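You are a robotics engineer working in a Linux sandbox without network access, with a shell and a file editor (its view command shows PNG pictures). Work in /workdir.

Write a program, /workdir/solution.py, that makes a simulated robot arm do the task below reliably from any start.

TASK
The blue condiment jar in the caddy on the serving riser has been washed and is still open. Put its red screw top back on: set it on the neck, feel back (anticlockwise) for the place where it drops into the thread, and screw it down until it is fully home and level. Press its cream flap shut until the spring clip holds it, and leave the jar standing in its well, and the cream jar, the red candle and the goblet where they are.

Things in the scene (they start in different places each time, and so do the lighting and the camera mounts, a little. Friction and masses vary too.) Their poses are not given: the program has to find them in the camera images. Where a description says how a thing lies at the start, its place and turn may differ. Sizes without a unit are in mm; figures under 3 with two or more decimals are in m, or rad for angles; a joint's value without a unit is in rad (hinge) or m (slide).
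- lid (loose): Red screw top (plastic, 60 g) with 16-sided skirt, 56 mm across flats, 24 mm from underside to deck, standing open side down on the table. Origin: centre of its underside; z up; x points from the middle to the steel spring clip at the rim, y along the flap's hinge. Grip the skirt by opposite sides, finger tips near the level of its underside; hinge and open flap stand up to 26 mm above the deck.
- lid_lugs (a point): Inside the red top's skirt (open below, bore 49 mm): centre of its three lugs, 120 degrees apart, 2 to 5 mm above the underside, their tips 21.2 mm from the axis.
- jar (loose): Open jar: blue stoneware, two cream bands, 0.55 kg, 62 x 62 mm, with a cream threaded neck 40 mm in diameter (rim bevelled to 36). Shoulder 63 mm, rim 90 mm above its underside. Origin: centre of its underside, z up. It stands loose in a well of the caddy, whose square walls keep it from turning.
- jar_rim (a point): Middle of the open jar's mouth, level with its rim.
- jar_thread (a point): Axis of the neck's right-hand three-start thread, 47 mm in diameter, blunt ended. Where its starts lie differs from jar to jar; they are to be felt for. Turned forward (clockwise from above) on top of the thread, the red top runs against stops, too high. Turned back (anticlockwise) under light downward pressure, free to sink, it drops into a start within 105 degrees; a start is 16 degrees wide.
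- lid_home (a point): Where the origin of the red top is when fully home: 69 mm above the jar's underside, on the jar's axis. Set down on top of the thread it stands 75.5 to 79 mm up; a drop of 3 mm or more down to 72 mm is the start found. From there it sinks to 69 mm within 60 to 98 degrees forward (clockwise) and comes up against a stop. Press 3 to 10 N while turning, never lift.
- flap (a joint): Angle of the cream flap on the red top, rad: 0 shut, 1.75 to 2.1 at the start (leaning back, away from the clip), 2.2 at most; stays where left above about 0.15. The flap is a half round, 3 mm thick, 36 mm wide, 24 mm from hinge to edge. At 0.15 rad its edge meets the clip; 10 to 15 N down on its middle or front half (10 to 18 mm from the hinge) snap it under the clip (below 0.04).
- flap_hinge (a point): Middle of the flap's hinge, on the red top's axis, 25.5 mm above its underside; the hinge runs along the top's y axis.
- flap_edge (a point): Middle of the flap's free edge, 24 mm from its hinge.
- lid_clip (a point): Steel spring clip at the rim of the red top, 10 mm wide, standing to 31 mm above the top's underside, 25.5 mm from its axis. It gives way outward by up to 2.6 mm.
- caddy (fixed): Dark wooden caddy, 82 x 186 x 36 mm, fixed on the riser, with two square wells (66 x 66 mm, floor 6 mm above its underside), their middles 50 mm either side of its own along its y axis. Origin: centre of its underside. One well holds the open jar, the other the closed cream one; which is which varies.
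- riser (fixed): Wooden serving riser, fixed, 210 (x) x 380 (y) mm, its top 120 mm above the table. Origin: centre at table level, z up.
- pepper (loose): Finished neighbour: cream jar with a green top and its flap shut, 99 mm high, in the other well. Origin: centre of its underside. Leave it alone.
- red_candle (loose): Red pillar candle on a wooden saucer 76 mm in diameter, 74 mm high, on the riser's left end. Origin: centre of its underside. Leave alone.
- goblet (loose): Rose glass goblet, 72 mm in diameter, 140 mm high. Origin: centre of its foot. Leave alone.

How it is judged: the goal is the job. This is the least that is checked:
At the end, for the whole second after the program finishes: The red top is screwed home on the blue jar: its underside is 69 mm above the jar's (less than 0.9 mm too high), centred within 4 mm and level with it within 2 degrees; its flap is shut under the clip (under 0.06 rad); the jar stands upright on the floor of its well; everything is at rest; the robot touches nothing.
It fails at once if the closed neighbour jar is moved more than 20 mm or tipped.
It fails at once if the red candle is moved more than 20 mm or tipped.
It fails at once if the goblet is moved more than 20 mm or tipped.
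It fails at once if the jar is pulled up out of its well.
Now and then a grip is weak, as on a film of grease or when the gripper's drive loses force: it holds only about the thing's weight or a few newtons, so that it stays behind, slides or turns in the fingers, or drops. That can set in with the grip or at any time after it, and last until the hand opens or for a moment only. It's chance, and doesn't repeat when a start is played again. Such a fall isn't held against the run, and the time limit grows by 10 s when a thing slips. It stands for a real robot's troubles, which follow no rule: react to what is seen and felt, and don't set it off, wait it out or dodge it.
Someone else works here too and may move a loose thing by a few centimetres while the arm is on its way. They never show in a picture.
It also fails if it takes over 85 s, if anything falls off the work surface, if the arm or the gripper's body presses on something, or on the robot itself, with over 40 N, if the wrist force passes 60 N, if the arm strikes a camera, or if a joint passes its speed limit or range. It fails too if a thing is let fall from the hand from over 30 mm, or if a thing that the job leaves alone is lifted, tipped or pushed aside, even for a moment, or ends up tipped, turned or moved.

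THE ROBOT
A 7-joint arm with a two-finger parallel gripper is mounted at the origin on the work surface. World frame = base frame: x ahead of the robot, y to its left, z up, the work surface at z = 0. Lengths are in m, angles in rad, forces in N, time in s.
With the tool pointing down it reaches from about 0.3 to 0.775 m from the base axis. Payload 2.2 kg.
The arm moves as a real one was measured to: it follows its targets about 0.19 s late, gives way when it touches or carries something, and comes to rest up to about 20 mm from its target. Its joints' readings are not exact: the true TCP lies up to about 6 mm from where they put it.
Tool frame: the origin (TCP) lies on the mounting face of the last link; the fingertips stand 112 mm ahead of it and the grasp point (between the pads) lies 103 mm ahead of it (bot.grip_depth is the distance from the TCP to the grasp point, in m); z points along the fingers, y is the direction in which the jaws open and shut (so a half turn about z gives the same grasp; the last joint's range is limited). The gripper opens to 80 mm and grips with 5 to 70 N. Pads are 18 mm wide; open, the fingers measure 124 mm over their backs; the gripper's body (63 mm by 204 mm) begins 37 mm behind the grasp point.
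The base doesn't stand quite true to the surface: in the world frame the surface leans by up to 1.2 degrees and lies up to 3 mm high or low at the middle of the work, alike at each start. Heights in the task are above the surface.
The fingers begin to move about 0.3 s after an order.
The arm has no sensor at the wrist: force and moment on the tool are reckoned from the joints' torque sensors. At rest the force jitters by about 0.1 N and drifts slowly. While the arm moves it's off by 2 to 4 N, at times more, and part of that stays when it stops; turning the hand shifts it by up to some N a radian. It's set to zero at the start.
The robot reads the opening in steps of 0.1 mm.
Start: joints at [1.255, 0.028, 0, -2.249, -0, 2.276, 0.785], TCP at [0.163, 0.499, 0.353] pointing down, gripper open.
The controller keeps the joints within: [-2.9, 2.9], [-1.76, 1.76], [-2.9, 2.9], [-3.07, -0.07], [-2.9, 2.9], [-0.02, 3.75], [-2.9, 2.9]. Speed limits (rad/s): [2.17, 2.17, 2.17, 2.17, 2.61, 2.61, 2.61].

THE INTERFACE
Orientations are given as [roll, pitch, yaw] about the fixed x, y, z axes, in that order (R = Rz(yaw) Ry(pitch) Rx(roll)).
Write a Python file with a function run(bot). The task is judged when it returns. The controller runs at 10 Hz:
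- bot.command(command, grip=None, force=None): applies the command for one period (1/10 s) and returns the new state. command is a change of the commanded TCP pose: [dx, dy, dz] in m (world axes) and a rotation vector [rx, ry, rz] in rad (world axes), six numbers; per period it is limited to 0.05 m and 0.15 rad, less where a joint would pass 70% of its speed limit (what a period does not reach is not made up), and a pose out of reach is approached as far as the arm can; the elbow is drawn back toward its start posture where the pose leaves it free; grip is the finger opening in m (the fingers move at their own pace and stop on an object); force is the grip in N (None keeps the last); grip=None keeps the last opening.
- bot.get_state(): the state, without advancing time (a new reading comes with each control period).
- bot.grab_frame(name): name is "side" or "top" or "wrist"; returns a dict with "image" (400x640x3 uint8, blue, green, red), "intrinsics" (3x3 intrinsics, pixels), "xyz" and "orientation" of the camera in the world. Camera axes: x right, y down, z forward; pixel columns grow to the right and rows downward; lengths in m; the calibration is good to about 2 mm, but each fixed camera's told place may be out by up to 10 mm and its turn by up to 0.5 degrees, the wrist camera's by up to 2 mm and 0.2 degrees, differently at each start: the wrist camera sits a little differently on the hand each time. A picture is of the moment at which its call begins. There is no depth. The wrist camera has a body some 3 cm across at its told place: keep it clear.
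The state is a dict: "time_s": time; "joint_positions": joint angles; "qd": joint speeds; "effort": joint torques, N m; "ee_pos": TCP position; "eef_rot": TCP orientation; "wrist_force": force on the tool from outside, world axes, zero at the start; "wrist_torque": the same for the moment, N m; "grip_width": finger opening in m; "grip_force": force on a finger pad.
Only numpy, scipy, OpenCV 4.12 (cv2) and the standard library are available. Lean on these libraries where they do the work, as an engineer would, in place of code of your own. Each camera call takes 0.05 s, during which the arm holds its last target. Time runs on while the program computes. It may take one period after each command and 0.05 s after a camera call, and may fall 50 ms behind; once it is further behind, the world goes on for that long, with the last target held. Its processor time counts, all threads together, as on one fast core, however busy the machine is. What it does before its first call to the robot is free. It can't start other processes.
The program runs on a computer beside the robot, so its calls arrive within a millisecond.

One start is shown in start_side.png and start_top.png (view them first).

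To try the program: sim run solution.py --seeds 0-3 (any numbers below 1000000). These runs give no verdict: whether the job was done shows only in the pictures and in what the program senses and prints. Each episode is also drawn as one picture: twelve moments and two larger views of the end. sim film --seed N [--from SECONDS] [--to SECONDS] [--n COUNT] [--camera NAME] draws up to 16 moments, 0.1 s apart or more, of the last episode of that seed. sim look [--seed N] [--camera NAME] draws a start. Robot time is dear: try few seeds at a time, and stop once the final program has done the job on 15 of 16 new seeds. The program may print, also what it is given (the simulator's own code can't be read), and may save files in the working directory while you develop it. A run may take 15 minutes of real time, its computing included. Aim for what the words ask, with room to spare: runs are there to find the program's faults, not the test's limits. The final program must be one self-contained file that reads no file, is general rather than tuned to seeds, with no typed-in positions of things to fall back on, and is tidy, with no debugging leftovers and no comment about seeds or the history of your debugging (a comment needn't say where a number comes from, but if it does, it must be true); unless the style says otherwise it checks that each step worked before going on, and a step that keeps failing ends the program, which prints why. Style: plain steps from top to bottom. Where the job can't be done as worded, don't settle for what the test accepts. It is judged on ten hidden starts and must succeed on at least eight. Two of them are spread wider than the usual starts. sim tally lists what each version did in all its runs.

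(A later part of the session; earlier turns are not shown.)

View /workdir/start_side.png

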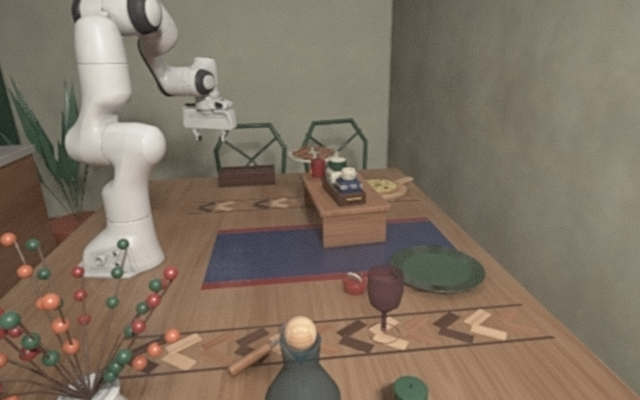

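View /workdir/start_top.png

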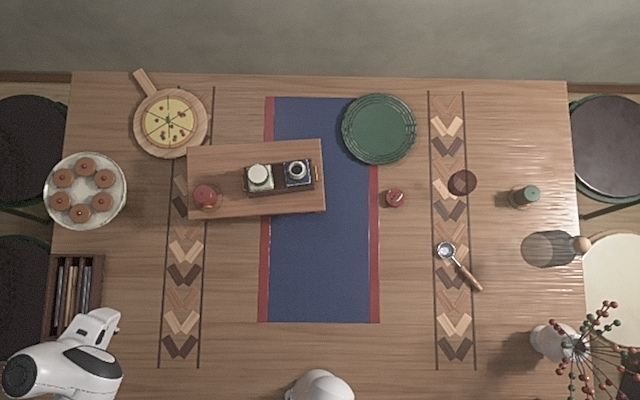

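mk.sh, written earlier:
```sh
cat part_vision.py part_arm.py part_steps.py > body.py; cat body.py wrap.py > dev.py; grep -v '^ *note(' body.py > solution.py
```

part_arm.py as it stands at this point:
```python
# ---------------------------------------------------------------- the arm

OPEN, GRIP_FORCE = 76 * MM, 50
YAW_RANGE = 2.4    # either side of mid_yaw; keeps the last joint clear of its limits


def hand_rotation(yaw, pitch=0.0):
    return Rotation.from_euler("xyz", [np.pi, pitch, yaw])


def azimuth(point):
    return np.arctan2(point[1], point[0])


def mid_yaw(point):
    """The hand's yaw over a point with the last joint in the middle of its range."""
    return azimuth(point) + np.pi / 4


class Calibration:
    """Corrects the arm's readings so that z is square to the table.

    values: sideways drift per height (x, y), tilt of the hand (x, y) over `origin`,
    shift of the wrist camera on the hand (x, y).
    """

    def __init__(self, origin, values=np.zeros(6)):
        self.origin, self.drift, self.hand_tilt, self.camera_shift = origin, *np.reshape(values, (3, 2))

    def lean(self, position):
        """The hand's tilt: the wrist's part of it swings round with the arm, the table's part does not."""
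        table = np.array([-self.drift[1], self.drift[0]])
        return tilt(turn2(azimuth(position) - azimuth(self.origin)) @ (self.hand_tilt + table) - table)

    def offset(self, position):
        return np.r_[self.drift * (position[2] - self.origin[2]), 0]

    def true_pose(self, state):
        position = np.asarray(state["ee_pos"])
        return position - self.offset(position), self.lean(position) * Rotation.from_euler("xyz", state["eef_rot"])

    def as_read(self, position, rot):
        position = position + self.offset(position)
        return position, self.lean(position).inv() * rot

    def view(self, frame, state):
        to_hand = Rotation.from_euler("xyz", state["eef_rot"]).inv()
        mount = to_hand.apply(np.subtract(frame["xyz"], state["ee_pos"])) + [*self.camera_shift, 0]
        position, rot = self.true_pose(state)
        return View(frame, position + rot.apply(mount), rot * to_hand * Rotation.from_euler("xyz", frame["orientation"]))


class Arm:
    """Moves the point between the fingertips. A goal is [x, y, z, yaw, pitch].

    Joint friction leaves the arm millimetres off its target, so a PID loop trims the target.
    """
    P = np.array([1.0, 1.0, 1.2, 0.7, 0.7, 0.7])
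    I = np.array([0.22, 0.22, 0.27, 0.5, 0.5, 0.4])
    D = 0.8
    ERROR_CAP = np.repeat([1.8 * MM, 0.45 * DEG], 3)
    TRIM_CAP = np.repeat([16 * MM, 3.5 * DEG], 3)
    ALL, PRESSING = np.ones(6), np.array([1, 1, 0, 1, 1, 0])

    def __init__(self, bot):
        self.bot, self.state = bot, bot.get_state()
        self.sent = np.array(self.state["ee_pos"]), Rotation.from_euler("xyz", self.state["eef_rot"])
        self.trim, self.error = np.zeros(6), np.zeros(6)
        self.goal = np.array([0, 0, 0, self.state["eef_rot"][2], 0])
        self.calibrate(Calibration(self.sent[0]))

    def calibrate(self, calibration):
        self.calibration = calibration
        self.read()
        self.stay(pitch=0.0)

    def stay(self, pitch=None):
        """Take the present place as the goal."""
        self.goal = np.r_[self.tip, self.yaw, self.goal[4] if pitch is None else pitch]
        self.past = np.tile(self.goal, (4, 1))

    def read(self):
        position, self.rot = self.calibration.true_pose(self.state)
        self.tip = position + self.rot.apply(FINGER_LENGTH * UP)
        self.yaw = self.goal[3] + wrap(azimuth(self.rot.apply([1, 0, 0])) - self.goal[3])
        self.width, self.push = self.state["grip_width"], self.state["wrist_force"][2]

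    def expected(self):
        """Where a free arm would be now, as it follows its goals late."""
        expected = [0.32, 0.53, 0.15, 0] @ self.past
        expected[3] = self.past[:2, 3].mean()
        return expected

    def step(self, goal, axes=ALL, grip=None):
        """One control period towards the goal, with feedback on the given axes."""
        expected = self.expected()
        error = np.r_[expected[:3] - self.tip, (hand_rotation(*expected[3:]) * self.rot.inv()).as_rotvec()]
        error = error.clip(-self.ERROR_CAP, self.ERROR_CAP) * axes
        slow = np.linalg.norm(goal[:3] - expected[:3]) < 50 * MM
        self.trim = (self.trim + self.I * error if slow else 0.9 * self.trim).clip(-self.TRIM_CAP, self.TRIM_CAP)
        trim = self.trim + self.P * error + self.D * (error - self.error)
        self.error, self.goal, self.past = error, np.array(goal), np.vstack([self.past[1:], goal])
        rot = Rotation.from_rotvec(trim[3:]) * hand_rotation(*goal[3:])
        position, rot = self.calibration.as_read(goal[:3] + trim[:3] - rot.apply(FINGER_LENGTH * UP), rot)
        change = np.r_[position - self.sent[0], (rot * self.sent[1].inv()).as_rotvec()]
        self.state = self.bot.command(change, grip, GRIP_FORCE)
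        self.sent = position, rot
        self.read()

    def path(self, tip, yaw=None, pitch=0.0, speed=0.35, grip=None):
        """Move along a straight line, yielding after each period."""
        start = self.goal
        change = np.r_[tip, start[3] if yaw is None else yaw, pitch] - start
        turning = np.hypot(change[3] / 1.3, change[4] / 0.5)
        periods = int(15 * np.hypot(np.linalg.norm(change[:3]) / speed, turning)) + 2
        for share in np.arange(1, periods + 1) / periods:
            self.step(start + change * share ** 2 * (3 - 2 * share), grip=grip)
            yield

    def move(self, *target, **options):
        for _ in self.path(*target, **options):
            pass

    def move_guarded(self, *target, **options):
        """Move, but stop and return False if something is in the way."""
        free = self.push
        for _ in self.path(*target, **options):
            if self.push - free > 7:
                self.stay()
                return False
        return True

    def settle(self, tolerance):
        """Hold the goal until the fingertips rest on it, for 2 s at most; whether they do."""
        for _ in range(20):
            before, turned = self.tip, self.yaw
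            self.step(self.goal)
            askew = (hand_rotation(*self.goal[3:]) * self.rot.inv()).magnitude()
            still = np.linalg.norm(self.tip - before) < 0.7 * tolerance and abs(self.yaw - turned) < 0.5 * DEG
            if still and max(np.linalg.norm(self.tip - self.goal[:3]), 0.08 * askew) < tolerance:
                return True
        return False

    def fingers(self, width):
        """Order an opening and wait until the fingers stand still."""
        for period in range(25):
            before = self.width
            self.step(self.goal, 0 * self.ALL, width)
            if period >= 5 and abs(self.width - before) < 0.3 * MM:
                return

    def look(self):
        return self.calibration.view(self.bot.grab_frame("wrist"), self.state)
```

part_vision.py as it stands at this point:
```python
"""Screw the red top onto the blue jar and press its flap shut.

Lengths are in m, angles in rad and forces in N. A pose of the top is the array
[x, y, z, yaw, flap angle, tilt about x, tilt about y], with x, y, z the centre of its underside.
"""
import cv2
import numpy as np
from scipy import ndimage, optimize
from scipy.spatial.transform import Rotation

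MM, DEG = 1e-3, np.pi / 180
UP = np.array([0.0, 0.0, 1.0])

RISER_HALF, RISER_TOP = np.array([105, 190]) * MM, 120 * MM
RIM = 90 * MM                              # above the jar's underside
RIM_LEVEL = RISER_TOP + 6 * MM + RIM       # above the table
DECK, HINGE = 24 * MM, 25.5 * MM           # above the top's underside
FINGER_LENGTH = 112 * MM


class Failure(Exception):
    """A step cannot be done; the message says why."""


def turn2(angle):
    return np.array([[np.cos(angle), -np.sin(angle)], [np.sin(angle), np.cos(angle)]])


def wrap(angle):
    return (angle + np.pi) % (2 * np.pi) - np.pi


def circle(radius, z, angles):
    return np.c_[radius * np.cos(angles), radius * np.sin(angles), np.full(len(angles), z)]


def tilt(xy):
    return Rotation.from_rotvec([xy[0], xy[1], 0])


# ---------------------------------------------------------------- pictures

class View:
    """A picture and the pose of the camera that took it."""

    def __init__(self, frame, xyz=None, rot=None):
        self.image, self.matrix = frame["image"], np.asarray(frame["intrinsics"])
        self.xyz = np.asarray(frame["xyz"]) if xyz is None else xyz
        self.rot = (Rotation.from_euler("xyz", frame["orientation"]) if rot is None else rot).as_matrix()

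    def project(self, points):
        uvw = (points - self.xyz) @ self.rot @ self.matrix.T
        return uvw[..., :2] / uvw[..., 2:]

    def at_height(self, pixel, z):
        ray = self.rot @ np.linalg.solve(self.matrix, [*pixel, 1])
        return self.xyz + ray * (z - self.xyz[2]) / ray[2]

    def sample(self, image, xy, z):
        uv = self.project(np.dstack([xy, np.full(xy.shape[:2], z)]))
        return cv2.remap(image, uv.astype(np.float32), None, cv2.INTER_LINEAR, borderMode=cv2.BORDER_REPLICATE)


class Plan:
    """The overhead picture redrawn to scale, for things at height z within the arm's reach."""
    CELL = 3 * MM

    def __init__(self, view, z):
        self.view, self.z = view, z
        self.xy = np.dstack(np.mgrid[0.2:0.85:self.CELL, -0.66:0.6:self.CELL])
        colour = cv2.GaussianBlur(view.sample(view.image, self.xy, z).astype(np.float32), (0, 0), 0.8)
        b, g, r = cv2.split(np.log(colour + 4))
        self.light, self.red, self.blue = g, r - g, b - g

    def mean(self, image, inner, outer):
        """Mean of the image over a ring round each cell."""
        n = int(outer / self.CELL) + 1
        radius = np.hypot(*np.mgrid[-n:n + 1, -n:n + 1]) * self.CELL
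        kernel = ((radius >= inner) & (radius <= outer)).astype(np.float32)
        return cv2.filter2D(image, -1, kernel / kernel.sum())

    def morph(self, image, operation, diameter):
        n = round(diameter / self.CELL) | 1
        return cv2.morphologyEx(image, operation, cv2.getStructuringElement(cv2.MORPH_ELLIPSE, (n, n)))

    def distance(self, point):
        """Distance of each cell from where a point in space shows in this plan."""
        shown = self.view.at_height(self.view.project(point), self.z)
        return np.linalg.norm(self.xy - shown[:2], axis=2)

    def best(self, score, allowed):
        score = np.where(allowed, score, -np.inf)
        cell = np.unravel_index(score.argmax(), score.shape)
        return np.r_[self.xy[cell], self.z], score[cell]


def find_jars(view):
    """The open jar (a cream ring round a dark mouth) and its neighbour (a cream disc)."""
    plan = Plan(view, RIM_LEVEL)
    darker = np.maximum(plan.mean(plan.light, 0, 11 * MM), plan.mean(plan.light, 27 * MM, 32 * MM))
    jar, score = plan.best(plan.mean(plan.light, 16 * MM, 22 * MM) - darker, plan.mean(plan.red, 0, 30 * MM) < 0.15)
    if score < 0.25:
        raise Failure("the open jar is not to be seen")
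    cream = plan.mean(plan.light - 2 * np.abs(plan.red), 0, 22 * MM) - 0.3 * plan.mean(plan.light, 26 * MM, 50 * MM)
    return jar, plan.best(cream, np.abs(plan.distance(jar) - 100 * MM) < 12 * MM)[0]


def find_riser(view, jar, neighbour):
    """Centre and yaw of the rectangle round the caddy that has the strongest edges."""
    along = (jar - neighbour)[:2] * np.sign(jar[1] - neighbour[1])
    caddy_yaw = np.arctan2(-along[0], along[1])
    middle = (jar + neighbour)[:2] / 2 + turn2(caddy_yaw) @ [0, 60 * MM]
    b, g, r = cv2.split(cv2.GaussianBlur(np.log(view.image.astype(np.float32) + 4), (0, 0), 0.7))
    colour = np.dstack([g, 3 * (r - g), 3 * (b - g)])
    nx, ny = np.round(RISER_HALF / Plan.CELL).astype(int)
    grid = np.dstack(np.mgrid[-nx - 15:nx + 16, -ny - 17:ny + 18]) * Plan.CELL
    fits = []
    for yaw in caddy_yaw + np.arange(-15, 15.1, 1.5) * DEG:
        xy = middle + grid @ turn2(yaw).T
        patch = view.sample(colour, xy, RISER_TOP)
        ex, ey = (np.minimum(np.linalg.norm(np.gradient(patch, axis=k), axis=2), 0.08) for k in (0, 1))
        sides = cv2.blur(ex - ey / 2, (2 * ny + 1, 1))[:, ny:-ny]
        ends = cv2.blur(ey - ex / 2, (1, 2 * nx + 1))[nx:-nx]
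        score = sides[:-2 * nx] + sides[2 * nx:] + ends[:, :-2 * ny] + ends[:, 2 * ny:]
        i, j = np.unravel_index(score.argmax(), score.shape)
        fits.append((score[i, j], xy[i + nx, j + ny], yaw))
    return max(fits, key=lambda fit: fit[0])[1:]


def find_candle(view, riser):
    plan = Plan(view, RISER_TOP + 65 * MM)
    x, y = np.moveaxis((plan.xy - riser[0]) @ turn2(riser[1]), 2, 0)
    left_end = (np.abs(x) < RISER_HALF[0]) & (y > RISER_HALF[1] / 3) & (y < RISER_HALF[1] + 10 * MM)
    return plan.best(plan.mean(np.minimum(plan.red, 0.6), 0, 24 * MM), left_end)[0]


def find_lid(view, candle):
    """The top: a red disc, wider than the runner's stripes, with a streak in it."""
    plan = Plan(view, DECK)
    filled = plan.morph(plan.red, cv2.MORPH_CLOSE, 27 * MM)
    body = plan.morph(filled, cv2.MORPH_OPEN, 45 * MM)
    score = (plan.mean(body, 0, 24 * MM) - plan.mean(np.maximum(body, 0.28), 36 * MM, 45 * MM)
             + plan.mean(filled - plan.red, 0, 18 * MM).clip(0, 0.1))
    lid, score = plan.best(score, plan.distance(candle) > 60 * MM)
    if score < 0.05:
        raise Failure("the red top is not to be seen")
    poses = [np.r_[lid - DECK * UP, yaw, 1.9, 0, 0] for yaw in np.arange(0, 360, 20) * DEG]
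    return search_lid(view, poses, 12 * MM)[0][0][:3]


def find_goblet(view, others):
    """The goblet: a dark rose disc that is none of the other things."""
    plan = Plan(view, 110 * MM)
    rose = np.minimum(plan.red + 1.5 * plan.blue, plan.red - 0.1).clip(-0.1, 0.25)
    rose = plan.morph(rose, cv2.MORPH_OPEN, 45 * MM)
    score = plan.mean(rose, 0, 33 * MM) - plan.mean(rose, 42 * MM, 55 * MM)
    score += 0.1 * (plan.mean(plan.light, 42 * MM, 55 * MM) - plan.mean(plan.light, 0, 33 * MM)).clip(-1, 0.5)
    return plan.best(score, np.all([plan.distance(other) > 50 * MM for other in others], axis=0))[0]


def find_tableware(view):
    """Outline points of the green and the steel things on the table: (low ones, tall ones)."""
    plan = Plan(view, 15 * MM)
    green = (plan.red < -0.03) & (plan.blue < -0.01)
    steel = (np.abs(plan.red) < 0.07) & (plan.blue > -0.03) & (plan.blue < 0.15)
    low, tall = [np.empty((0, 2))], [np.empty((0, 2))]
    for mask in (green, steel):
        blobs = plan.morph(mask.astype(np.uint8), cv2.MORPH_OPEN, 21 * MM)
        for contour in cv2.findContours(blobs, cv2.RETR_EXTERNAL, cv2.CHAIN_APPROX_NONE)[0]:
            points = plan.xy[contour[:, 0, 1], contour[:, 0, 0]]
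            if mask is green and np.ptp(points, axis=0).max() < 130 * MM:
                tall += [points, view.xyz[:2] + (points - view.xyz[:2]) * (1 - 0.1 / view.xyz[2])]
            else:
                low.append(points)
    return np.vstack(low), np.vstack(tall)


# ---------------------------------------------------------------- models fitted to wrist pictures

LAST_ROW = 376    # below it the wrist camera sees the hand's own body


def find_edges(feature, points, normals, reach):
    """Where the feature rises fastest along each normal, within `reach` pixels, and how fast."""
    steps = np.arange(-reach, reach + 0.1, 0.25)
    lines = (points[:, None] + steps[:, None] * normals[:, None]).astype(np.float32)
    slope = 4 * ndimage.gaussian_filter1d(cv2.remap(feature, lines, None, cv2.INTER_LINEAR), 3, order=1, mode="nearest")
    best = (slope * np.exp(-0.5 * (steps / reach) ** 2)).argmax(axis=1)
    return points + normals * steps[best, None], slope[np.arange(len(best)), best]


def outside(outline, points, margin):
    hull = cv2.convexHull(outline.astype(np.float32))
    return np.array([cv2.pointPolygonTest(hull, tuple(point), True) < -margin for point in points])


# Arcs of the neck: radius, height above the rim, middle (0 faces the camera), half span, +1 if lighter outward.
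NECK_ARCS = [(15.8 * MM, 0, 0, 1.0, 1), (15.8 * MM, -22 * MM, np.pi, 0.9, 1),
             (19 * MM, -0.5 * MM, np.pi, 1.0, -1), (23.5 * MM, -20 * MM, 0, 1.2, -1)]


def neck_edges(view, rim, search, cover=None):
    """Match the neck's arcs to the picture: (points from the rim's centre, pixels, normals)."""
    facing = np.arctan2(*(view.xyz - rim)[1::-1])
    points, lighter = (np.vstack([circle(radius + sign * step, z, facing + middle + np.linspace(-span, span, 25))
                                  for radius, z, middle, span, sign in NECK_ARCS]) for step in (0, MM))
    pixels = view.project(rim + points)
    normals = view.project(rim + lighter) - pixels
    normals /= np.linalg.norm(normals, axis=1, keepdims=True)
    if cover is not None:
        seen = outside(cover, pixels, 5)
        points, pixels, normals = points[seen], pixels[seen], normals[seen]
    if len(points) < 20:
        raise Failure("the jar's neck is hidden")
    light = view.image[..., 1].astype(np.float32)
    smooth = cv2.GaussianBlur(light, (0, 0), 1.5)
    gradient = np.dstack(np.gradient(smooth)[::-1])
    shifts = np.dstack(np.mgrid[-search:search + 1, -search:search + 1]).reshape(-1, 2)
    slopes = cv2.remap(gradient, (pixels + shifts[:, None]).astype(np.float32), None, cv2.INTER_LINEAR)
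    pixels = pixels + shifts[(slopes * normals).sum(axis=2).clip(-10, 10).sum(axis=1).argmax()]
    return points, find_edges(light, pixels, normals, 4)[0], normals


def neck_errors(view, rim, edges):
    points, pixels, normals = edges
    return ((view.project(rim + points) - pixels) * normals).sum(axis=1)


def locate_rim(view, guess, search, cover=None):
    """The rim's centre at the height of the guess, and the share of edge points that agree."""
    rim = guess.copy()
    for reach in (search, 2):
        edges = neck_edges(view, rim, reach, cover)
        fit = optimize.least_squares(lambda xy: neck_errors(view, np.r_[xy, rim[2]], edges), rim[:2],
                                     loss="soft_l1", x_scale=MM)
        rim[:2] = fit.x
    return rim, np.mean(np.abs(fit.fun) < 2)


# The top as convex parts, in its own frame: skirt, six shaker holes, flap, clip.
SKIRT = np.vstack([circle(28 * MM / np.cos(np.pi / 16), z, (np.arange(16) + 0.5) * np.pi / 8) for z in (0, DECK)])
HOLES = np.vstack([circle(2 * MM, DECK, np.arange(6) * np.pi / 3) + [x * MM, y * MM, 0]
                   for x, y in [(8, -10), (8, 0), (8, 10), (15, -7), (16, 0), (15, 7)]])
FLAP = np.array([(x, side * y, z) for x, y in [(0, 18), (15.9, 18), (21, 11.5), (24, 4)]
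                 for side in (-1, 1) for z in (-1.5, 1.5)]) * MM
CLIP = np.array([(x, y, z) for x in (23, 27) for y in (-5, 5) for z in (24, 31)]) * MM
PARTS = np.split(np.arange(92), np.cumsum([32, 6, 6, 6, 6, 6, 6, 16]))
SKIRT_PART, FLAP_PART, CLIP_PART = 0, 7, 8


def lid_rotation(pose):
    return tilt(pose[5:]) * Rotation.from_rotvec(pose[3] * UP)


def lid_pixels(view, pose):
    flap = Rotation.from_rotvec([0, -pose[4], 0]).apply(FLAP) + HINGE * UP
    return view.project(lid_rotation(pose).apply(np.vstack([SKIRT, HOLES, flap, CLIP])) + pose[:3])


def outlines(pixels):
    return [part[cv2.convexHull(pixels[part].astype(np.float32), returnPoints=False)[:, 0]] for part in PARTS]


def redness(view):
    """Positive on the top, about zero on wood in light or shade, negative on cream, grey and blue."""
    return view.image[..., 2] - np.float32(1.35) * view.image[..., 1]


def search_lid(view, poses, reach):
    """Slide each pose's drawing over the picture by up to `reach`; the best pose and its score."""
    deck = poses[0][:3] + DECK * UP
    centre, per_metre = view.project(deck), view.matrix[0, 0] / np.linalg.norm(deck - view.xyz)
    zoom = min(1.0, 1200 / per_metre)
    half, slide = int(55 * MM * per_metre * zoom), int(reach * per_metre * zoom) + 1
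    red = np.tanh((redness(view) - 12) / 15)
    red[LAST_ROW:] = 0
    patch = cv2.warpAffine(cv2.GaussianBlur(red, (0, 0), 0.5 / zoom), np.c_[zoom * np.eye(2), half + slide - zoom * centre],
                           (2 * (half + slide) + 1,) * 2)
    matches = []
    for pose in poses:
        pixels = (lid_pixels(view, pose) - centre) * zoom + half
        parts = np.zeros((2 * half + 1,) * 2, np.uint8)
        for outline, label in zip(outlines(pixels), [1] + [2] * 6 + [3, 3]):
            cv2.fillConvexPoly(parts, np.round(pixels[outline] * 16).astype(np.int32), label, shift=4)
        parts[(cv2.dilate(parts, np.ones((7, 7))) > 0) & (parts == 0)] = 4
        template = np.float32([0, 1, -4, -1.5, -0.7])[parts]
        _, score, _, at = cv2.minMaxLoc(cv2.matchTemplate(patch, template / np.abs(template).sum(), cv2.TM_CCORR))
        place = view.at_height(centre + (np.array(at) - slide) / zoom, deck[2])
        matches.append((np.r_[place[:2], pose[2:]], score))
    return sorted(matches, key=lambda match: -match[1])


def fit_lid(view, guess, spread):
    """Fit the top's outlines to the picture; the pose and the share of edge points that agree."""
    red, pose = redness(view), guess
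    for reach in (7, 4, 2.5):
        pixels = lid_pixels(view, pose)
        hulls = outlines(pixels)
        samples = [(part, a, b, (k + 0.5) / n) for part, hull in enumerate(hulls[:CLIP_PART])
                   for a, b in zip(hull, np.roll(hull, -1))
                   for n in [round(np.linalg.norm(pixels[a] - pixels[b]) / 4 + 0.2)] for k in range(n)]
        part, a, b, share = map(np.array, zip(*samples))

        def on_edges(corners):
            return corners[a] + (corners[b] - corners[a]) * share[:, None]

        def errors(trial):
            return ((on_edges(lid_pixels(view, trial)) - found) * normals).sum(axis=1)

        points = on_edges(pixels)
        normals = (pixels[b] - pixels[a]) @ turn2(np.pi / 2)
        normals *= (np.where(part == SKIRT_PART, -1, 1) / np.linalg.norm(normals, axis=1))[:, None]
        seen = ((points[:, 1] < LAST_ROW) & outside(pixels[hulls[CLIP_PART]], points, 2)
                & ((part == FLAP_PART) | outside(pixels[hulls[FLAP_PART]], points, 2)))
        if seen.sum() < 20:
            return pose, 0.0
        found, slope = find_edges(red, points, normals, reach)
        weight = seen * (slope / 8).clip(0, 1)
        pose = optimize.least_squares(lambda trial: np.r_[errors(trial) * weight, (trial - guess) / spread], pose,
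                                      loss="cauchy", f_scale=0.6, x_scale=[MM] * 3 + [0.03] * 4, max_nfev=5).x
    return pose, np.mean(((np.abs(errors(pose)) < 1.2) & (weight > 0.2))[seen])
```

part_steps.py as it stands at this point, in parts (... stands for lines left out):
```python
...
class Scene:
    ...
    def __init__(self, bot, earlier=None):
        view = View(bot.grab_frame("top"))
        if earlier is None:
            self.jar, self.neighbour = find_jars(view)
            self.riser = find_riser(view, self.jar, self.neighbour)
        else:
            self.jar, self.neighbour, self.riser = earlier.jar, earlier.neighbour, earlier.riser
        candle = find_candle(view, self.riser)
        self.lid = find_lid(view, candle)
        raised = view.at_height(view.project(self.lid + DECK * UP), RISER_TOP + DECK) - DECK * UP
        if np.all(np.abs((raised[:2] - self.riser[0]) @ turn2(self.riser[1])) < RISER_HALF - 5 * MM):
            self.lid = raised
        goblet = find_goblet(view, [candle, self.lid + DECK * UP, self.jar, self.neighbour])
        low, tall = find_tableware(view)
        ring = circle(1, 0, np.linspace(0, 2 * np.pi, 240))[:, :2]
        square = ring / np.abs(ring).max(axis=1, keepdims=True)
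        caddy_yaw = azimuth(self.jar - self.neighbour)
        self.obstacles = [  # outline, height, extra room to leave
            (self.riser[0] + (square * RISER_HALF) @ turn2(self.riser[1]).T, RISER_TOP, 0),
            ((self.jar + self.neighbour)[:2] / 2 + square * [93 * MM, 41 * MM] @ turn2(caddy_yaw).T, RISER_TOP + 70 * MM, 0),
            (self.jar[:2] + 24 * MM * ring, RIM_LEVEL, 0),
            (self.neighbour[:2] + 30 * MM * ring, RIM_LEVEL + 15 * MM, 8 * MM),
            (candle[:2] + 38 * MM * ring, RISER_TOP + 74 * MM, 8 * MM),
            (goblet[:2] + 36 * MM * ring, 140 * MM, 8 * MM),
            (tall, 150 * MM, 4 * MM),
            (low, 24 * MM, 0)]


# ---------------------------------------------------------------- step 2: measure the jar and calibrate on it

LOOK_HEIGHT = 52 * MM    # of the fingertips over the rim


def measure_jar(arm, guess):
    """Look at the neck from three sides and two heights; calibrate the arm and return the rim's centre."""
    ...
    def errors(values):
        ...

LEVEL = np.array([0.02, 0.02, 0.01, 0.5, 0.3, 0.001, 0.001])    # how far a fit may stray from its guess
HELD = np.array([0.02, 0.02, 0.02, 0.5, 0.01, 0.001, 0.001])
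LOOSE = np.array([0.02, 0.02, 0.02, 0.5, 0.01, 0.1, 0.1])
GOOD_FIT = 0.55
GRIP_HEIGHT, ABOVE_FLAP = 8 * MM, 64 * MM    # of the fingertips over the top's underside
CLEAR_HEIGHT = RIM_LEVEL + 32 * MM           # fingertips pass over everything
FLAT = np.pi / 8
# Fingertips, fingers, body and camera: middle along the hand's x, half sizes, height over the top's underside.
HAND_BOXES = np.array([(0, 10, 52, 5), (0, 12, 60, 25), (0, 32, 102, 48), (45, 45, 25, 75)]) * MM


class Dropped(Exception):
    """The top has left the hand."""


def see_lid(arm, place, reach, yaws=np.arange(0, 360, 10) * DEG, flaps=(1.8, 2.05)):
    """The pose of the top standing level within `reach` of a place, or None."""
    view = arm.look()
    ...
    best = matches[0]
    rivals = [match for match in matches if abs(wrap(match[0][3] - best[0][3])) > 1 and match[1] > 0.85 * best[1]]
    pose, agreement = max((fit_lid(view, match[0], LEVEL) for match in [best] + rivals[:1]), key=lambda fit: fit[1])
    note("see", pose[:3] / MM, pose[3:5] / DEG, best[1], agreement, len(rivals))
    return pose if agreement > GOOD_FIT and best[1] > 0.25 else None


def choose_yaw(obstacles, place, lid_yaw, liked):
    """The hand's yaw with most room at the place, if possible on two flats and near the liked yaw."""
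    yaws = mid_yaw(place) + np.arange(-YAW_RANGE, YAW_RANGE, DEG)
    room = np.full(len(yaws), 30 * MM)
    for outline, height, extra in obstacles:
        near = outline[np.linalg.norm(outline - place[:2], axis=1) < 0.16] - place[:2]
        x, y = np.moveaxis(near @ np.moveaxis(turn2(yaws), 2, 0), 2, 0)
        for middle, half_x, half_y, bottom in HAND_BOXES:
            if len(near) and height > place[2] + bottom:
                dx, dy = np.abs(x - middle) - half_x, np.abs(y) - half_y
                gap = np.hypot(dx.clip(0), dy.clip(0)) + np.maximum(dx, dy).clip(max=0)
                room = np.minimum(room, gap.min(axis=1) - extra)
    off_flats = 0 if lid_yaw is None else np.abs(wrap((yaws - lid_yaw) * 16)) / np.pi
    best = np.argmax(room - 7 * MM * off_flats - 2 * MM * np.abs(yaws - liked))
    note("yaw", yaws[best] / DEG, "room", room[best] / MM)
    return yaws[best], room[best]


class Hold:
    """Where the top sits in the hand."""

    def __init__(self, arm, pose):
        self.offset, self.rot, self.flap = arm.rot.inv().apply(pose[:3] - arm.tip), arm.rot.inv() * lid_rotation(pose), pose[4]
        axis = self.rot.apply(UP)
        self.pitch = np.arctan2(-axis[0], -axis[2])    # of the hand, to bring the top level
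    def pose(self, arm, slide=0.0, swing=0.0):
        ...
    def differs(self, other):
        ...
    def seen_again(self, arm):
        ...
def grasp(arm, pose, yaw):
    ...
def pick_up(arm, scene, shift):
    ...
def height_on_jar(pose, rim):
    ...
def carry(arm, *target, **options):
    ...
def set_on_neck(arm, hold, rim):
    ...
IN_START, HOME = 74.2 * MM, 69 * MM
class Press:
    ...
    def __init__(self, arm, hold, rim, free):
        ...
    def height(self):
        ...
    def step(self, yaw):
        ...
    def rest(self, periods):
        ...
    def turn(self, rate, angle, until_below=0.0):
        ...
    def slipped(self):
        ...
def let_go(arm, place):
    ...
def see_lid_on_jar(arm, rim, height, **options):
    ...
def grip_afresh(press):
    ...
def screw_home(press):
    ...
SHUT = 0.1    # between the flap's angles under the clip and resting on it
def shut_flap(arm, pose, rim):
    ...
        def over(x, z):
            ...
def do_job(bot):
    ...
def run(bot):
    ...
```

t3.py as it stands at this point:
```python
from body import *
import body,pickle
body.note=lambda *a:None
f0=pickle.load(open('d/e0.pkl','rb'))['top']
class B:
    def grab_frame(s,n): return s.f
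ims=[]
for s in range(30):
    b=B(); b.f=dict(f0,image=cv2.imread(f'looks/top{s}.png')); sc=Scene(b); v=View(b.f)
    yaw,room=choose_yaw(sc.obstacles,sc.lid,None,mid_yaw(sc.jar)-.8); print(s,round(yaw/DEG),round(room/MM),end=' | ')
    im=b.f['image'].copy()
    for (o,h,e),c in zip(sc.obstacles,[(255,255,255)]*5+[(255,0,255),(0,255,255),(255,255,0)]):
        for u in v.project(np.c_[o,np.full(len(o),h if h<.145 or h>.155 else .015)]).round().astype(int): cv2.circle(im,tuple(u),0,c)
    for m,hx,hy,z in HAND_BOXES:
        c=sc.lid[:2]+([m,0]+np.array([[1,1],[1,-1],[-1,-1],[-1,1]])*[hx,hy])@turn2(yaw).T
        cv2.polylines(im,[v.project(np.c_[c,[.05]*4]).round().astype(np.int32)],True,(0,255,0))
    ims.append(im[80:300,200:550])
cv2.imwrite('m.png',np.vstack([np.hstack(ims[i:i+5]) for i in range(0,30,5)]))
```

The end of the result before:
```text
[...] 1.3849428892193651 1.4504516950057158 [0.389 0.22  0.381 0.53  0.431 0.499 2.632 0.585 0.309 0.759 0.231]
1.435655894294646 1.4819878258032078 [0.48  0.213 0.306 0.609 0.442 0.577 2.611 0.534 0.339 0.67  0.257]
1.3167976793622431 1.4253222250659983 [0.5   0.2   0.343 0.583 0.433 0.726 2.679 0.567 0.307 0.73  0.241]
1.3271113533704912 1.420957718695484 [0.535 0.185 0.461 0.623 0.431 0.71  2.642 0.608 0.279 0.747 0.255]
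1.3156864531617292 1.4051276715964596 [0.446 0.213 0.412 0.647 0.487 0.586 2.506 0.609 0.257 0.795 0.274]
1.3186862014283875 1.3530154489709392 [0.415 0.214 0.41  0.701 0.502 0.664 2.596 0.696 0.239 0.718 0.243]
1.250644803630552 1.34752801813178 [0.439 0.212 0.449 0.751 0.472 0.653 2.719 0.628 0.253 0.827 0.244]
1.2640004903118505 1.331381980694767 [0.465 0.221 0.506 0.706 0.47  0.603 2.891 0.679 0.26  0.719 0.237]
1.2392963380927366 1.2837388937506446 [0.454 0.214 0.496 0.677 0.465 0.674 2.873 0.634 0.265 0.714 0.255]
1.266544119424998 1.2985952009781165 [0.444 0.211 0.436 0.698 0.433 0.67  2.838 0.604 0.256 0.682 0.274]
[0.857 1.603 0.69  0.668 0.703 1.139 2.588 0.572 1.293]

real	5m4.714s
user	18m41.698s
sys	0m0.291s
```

```bash
cd /workdir; python3 - <<'E'
import re
def sub(s,a,b):
    assert s.count(a)==1,(s.count(a),a); return s.replace(a,b)
s=open('part_arm.py').read()
s=sub(s,"""    P = np.array([1.0, 1.0, 1.2, 0.7, 0.7, 0.7])
    I = np.array([0.22, 0.22, 0.27, 0.5, 0.5, 0.4])
    D = 0.8
    ERROR_CAP = np.repeat([1.8 * MM, 0.45 * DEG], 3)
    TRIM_CAP = np.repeat([16 * MM, 3.5 * DEG], 3)
""","""    P = np.array([0.45, 0.45, 0.7, 0.65, 0.65, 0.5])
    I = np.array([0.21, 0.21, 0.26, 0.43, 0.43, 0.35])
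    D = np.repeat([0.45, 0.6], 3)
    ERROR_CAP = np.repeat([2.8 * MM, 0.7 * DEG], 3)
    TRIM_CAP = np.repeat([14 * MM, 3.5 * DEG], 3)
""")
s=sub(s,"[0.32, 0.53, 0.15, 0]","[0.26, 0.6, 0.14, 0]")
s=sub(s,"""        self.state = self.bot.command(change, grip, GRIP_FORCE)
        self.sent = position, rot
""","""        for part, limit in ((change[:3], 0.048), (change[3:], 0.145)):    # the controller drops any excess
            part *= limit / max(np.linalg.norm(part), limit)
        self.state = self.bot.command(change, grip, GRIP_FORCE)
        self.sent = self.sent[0] + change[:3], Rotation.from_rotvec(change[3:]) * self.sent[1]
""")
s=sub(s,"def path(self, tip, yaw=None, pitch=0.0,","def path(self, tip, yaw=None, pitch=None,")
s=sub(s,"else yaw, pitch] - start","else yaw, start[4] if pitch is None else pitch] - start")
s=sub(s,"change[4] / 0.5","change[4] / 0.35")
s=sub(s,'''        """Move, but stop and return False if something is in the way."""
        free = self.push
        for _ in self.path(*target, **options):
            if self.push - free > 7:
''','''        """Move down, but stop and return False if the hand feels something or the arm is held up."""
        free = self.push
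        for _ in self.path(*target, **options):
            if self.push - free > 7 or self.tip[2] - self.expected()[2] > 14 * MM:
''')
s=sub(s,"""        self.width, self.push = self.state["grip_width"], self.state["wrist_force"][2]
""","""        self.width, self.push = self.state["grip_width"], self.state["wrist_force"][2]
        self.pad_forces = self.pad_forces[-2:] + [self.state["grip_force"]]

    def grip_is_weak(self):
        return max(self.pad_forces) < 0.8 * GRIP_FORCE
""")
s=sub(s,"self.trim, self.error = np.zeros(6), np.zeros(6)","self.trim, self.error, self.pad_forces = np.zeros(6), np.zeros(6), []")
open('part_arm.py','w').write(s)

s=open('part_vision.py').read()
a=s.index('def find_tableware'); b=s.index('# ---------------------------------------------------------------- models')
s=s[:a]+'''def find_tableware(view):
    """Outlines and heights of the green and the steel things: a plate, a tall candle, a strainer."""
    plan = Plan(view, 15 * MM)
    green = (plan.red < -0.03) & (plan.blue < -0.01)
    steel = (np.abs(plan.red) < 0.07) & (plan.blue > -0.03) & (plan.blue < 0.15)
    things = []
    for mask in (green, steel):
        blobs = plan.morph(mask.astype(np.uint8), cv2.MORPH_OPEN, 21 * MM)
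        for contour in cv2.findContours(blobs, cv2.RETR_EXTERNAL, cv2.CHAIN_APPROX_SIMPLE)[0]:
            outline = plan.xy[contour[:, 0, 1], contour[:, 0, 0]]
            if mask is green and np.ptp(outline, axis=0).max() < 130 * MM:
                footprint = view.xyz[:2] + (outline - view.xyz[:2]) * (1 - 0.1 / view.xyz[2])
                things.append((np.vstack([outline, footprint]), 150 * MM))
            else:
                things.append((outline, 24 * MM))
    return things


'''+s[b:]
s=sub(s,'''loss="cauchy", f_scale=0.6, x_scale=[MM] * 3 + [0.03] * 4, max_nfev=5).x''','''loss="soft_l1" if reach > 3 else "cauchy", f_scale=0.6,
                                      x_scale=[MM] * 3 + [0.03] * 4, max_nfev=6).x''')
s=sub(s,"""np.r_[errors(trial) * weight, (trial - guess) / spread], pose,""","""np.r_[errors(trial) * weight, (trial - guess) / spread], pose,""")
s=sub(s,"for reach in (7, 4, 2.5):","for reach in (8, 5, 3, 2.5):")
open('part_vision.py','w').write(s)

s=open('part_steps.py').read()
a=s.index('        low, tall = find_tableware'); b=s.index('# ---------------------------------------------------------------- step 2')
s=s[:a]+'''        ring = circle(1, 0, np.arange(24) * np.pi / 12)[:, :2]
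        square = np.array([[1, 1], [1, -1], [-1, -1], [-1, 1]])
        caddy = (square * [86 * MM, 36 * MM]) @ turn2(azimuth(self.jar - self.neighbour)).T
        self.obstacles = find_tableware(view) + [    # outline and height; what must not be touched is drawn 6 mm larger
            (self.riser[0] + (square * RISER_HALF) @ turn2(self.riser[1]).T, RISER_TOP),
            ((self.jar + self.neighbour)[:2] / 2 + caddy, RISER_TOP + 70 * MM),
            (self.jar[:2] + 26 * MM * ring, RIM_LEVEL),
            (self.neighbour[:2] + 35 * MM * ring, RIM_LEVEL + 15 * MM),
            (candle[:2] + 44 * MM * ring, RISER_TOP + 80 * MM),
            (goblet[:2] + 42 * MM * ring, 146 * MM)]


'''+s[b:]
a=s.index('FLAT = np.pi'); b=s.index('class Dropped')
s=s[:a]+'''

'''+s[b:]
a=s.index('def choose_yaw'); b=s.index('class Hold')
s=s[:a]+'''def rim_of_box(x, y, up):
    """Points round a rectangle in the hand's frame, `up` from the fingertips (all in mm)."""
    corners = np.array([(x[0], -y), (x[1], -y), (x[1], y), (x[0], y), (x[0], -y)])
    points = np.vstack([np.linspace(a, b, int(np.linalg.norm(b - a) / 20) + 1, endpoint=False)
                        for a, b in zip(corners, corners[1:])])
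    return np.c_[points, np.full(len(points), -up)] * MM


# Lower edges of the fingertips, the fingers, the gripper's body, the camera and the last link.
HAND = np.vstack([rim_of_box((-10, 10), 52, 0), rim_of_box((-12, 12), 60, 20), rim_of_box((-32, 32), 102, 44),
                  rim_of_box((32, 90), 25, 72), circle(48 * MM, -105 * MM, np.arange(12) * np.pi / 6)])
# The wrist's housing: a drum round the sixth joint's axis that stands out to the arm's left.
WRIST = np.vstack([circle(50 * MM, along * MM, np.arange(16) * np.pi / 8) for along in (-45, 0, 45, 90, 128)])


def arm_points(tip, yaws, pitch):
    """Points on the hand and the wrist for each yaw, with the elbow straight above the arm."""
    rot = Rotation.from_euler("xyz", [(np.pi, pitch, yaw) for yaw in yaws]).as_matrix()
    up = -rot[:, :, 2]
    ahead = np.tile(circle(1, 0, [azimuth(tip)]), (len(yaws), 1))
    upper_arm, forearm, elbow_offset = 0.327, 0.393, 0.21
    for _ in range(4):
        centre = tip + (FINGER_LENGTH + 0.107) * up - 0.088 * ahead
        out, below = np.hypot(*centre[:, :2].T), 0.333 - centre[:, 2]
        span = np.hypot(out, below)
        bend = np.arccos(((span ** 2 + forearm ** 2 - upper_arm ** 2) / (2 * span * forearm)).clip(-1, 1))
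        slope = np.minimum(np.arctan2(below, out) + bend + elbow_offset, 80 * DEG)
        to_elbow = np.c_[-centre[:, :2] * (np.cos(slope) / out)[:, None], np.sin(slope)]
        axis = np.cross(to_elbow, up)
        axis /= np.linalg.norm(axis, axis=1, keepdims=True)
        ahead = np.cross(axis, up)
    return np.hstack([tip + HAND @ rot.transpose(0, 2, 1), centre[:, None] + WRIST @ np.stack([up, ahead, axis], axis=1)])


def choose_approach(obstacles, place, lid_yaw, liked):
    """Yaw and pitch of the hand at the place, and the room they leave.

    Room comes first, then an upright hand, fingers on two flats and a yaw near the liked one.
    """
    cell, half = 2 * MM, 150
    maps = []
    for outline, height in obstacles:
        if np.linalg.norm(outline - place[:2], axis=1).min() < 0.35 and height > place[2]:
            inside = np.zeros((2 * half,) * 2, np.uint8)
            cv2.fillConvexPoly(inside, cv2.convexHull(np.round((outline - place[:2]) / cell + half).astype(np.int32)), 1)
            to_inside, to_outside = (cv2.distanceTransform(mask, cv2.DIST_L2, 5) for mask in (1 - inside, inside))
            maps.append((cell * np.minimum(to_inside - to_outside, half), height))
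    yaws = mid_yaw(place) + np.arange(-YAW_RANGE, YAW_RANGE, 2 * DEG)
    off_flats = 0 if lid_yaw is None else np.abs(wrap((yaws - lid_yaw) * 16)) / np.pi
    choices = []
    for pitch in np.array([0, -10, 10, -16, 16, -22, 22]) * DEG:
        points = arm_points(place + GRIP_HEIGHT * UP, yaws, pitch)
        cells = ((points[..., :2] - place[:2]) / cell + half).astype(np.float32)
        room = np.full(len(yaws), 25 * MM)
        for distance, height in maps:
            beside = cv2.remap(distance, cells, None, cv2.INTER_LINEAR, borderMode=cv2.BORDER_REPLICATE)
            above = points[..., 2] - height
            gap = np.hypot(beside.clip(0), above.clip(0)) + np.maximum(beside, above).clip(max=0)
            room = np.minimum(room, gap.min(axis=1))
        merit = room - 5 * MM * off_flats - 1.5 * MM * np.abs(yaws - liked) - (8 * MM + 15 * MM * abs(pitch)) * (pitch != 0)
        merit[pitch * np.cos(yaws - azimuth(place)) < -4 * DEG] = -1    # leaning to the base locks the wrist
        best = merit.argmax()
        choices.append((merit[best], yaws[best], pitch, room[best]))
    note("approach", np.array(max(choices)[1:]) / [DEG, DEG, MM], "upright room", choices[0][3] / MM)
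    return max(choices)[1:]


'''+s[b:]
open('part_steps.py','w').write(s)
E
sh mk.sh
cat > t3.py <<'E'
from body import *
import body,pickle,time,model
np.set_printoptions(precision=0,suppress=True)
body.note=lambda *a:print(*a,end=' ')
f0=pickle.load(open('d/e0.pkl','rb'))['top']
class B:
    def grab_frame(s,n): return s.f
ims=[]
for s in range(30):
    b=B(); b.f=dict(f0,image=cv2.imread(f'looks/top{s}.png')); sc=Scene(b); v=View(b.f); t=time.process_time()
    print(s,end=' ');yaw,pitch,room=choose_approach(sc.obstacles,sc.lid,None,mid_yaw(sc.jar)-.8); print('%.2f'%(time.process_time()-t),end=' ')
    P=arm_points(sc.lid+GRIP_HEIGHT*UP,[yaw],pitch)[0]
    q=np.array([azimuth(sc.lid),.5,0,-2.2,0,2.7,mid_yaw(sc.lid)-yaw]); Rm=hand_rotation(yaw,pitch)
    for i in range(150): q=model.ik(q,sc.lid+GRIP_HEIGHT*UP-Rm.apply(.112*UP),Rm.as_matrix(),.3)
    F=model.frames(q); print('q',np.degrees(q[2:]),'wrist err',(P[len(HAND)+64:].mean(0)-F[5,:3,3]+.128*F[5,:3,2])*1e3)
    im=b.f['image'].copy()
    for o,h in sc.obstacles: cv2.polylines(im,[v.project(np.c_[o,np.full(len(o),h)]).round().astype(np.int32)],True,(255,255,255))
    for u in v.project(P).round().astype(int): cv2.circle(im,tuple(u),0,(0,255,0) if pitch==0 else (0,255,255))
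    ims.append(im[80:300,200:550])
cv2.imwrite('m.png',np.vstack([np.hstack(ims[i:i+5]) for i in range(0,30,5)]))
E
python3 t3.py
```

View /workdir/m.png

```text
0 approach [-116.    0.   20.] upright room 20.130237564444542 0.10 q [   0. -138.    0.  165.  138.] wrist err [ 0. -0. -0.]
1 approach [15.  0. 25.] upright room 25.0 0.09 q [  -0. -138.    0.  165.   10.] wrist err [-0.  0. -0.]
2 approach [-102.   22.   25.] upright room -19.61502619087696 0.08 q [   0. -132.   37.  145.   78.] wrist err [0. 0. 0.]
3 approach [121.   0.  21.] upright room 20.511243492364883 0.06 q [   0.  -91.    0.  141. -112.] wrist err [ 0.  0. -0.]
4 approach [-102.   16.   25.] upright room 2.6796876918524504 0.07 q [   0. -143.   47.  158.   85.] wrist err [1. 2. 1.]
5 approach [25.  0. 25.] upright room 25.0 0.05 q [  -0. -134.    0.  163.   -8.] wrist err [-0.  0. -0.]
6 approach [17.  0. 25.] upright room 25.0 0.08 q [  -0. -123.   -0.  157.   14.] wrist err [0. 0. 0.]
7 approach [-5.  0. 25.] upright room 25.0 0.06 q [ -0. -90.  -0. 140.  16.] wrist err [-0.  0. -0.]
8 approach [17.  0. 25.] upright room 25.0 0.06 q [   0. -136.    0.  164.    6.] wrist err [-0.  0.  0.]
9 approach [79.  0. 25.] upright room 25.0 0.06 q [   0. -104.    0.  147.  -62.] wrist err [-0.  0.  0.]
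10 approach [-0.  0. 25.] upright room 25.0 0.08 q [  -0. -116.   -0.  154.   18.] wrist err [-0.  0.  0.]
11 approach [26.  0. 23.] upright room 22.598721086978912 0.06 q [  -0. -114.   -0.  152.    2.] wrist err [-0. -0.  0.]
12 approach [ 8.  0. 25.] upright room 25.0 0.05 q [   0. -128.   -0.  160.   16.] wrist err [ 0. -0.  0.]
13 approach [ 7.  0. 25.] upright room 25.0 0.05 q [   0. -140.   -0.  166.    6.] wrist err [-0. -0.  0.]
14 approach [-25.   0.  25.] upright room 24.522773921489716 0.05 q [  -0. -117.   -0.  154.   40.] wrist err [ 0. -0. -0.]
15 approach [15.  0. 25.] upright room 25.0 0.04 q [  -0. -109.   -0.  150.   -8.] wrist err [ 0. -0.  0.]
16 approach [-95.   0.  25.] upright room 25.0 0.06 q [   0. -139.    0.  165.  120.] wrist err [-0.  0.  0.]
17 approach [-1.  0. 25.] upright room 25.0 0.03 q [  -0. -136.    0.  164.    4.] wrist err [-0.  0.  0.]
18 approach [-57.  16.  25.] upright room -13.00000000000001 0.07 q [  0. -99.  10. 129.  68.] wrist err [0. 0. 0.]
19 approach [19.  0. 25.] upright room 25.0 0.04 q [   0. -138.    0.  165.   -8.] wrist err [ 0. -0. -0.]
20 approach [-38.   0.  -9.] upright room -9.193976625564371 0.07 q [  -0. -106.   -0.  149.   56.] wrist err [0. 0. 0.]
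21 approach [17.  0. 25.] upright room 25.0 0.05 q [   0. -128.    0.  160.   -0.] wrist err [ 0. -0.  0.]
22 approach [46.  0. 25.] upright room 25.0 0.06 q [ -0. -93.   0. 142. -22.] wrist err [ 0.  0. -0.]
23 approach [ 60. -22.  25.] upright room -9.193976625564343 0.07 q [   0. -104.   38.  143.  -72.] wrist err [0. 0. 0.]
24 approach [ 3.  0. 25.] upright room 25.0 0.07 q [  -0. -127.    0.  159.    6.] wrist err [ 0.  0. -0.]
25 approach [ 66. -16.   5.] upright room -15.414537861943245 0.06 q [  0. -97.  25. 139. -71.] wrist err [0. 0. 0.]
26 approach [ 3.  0. 25.] upright room 25.0 0.08 q [  -0. -133.    0.  162.   18.] wrist err [-0. -0. -0.]
27 approach [-95.  22.  25.] upright room -19.35485005378723 0.07 q [   0. -110.   34.  139.   94.] wrist err [0. 0. 0.]
28 approach [44.  0. 25.] upright room 25.0 0.04 q [   0. -108.   -0.  149.  -38.] wrist err [-0.  0. -0.]
29 approach [-49.  16.  25.] upright room 0.4999999073334038 0.07 q [   0. -108.   10.  133.   64.] wrist err [-0.  0.  0.]
```

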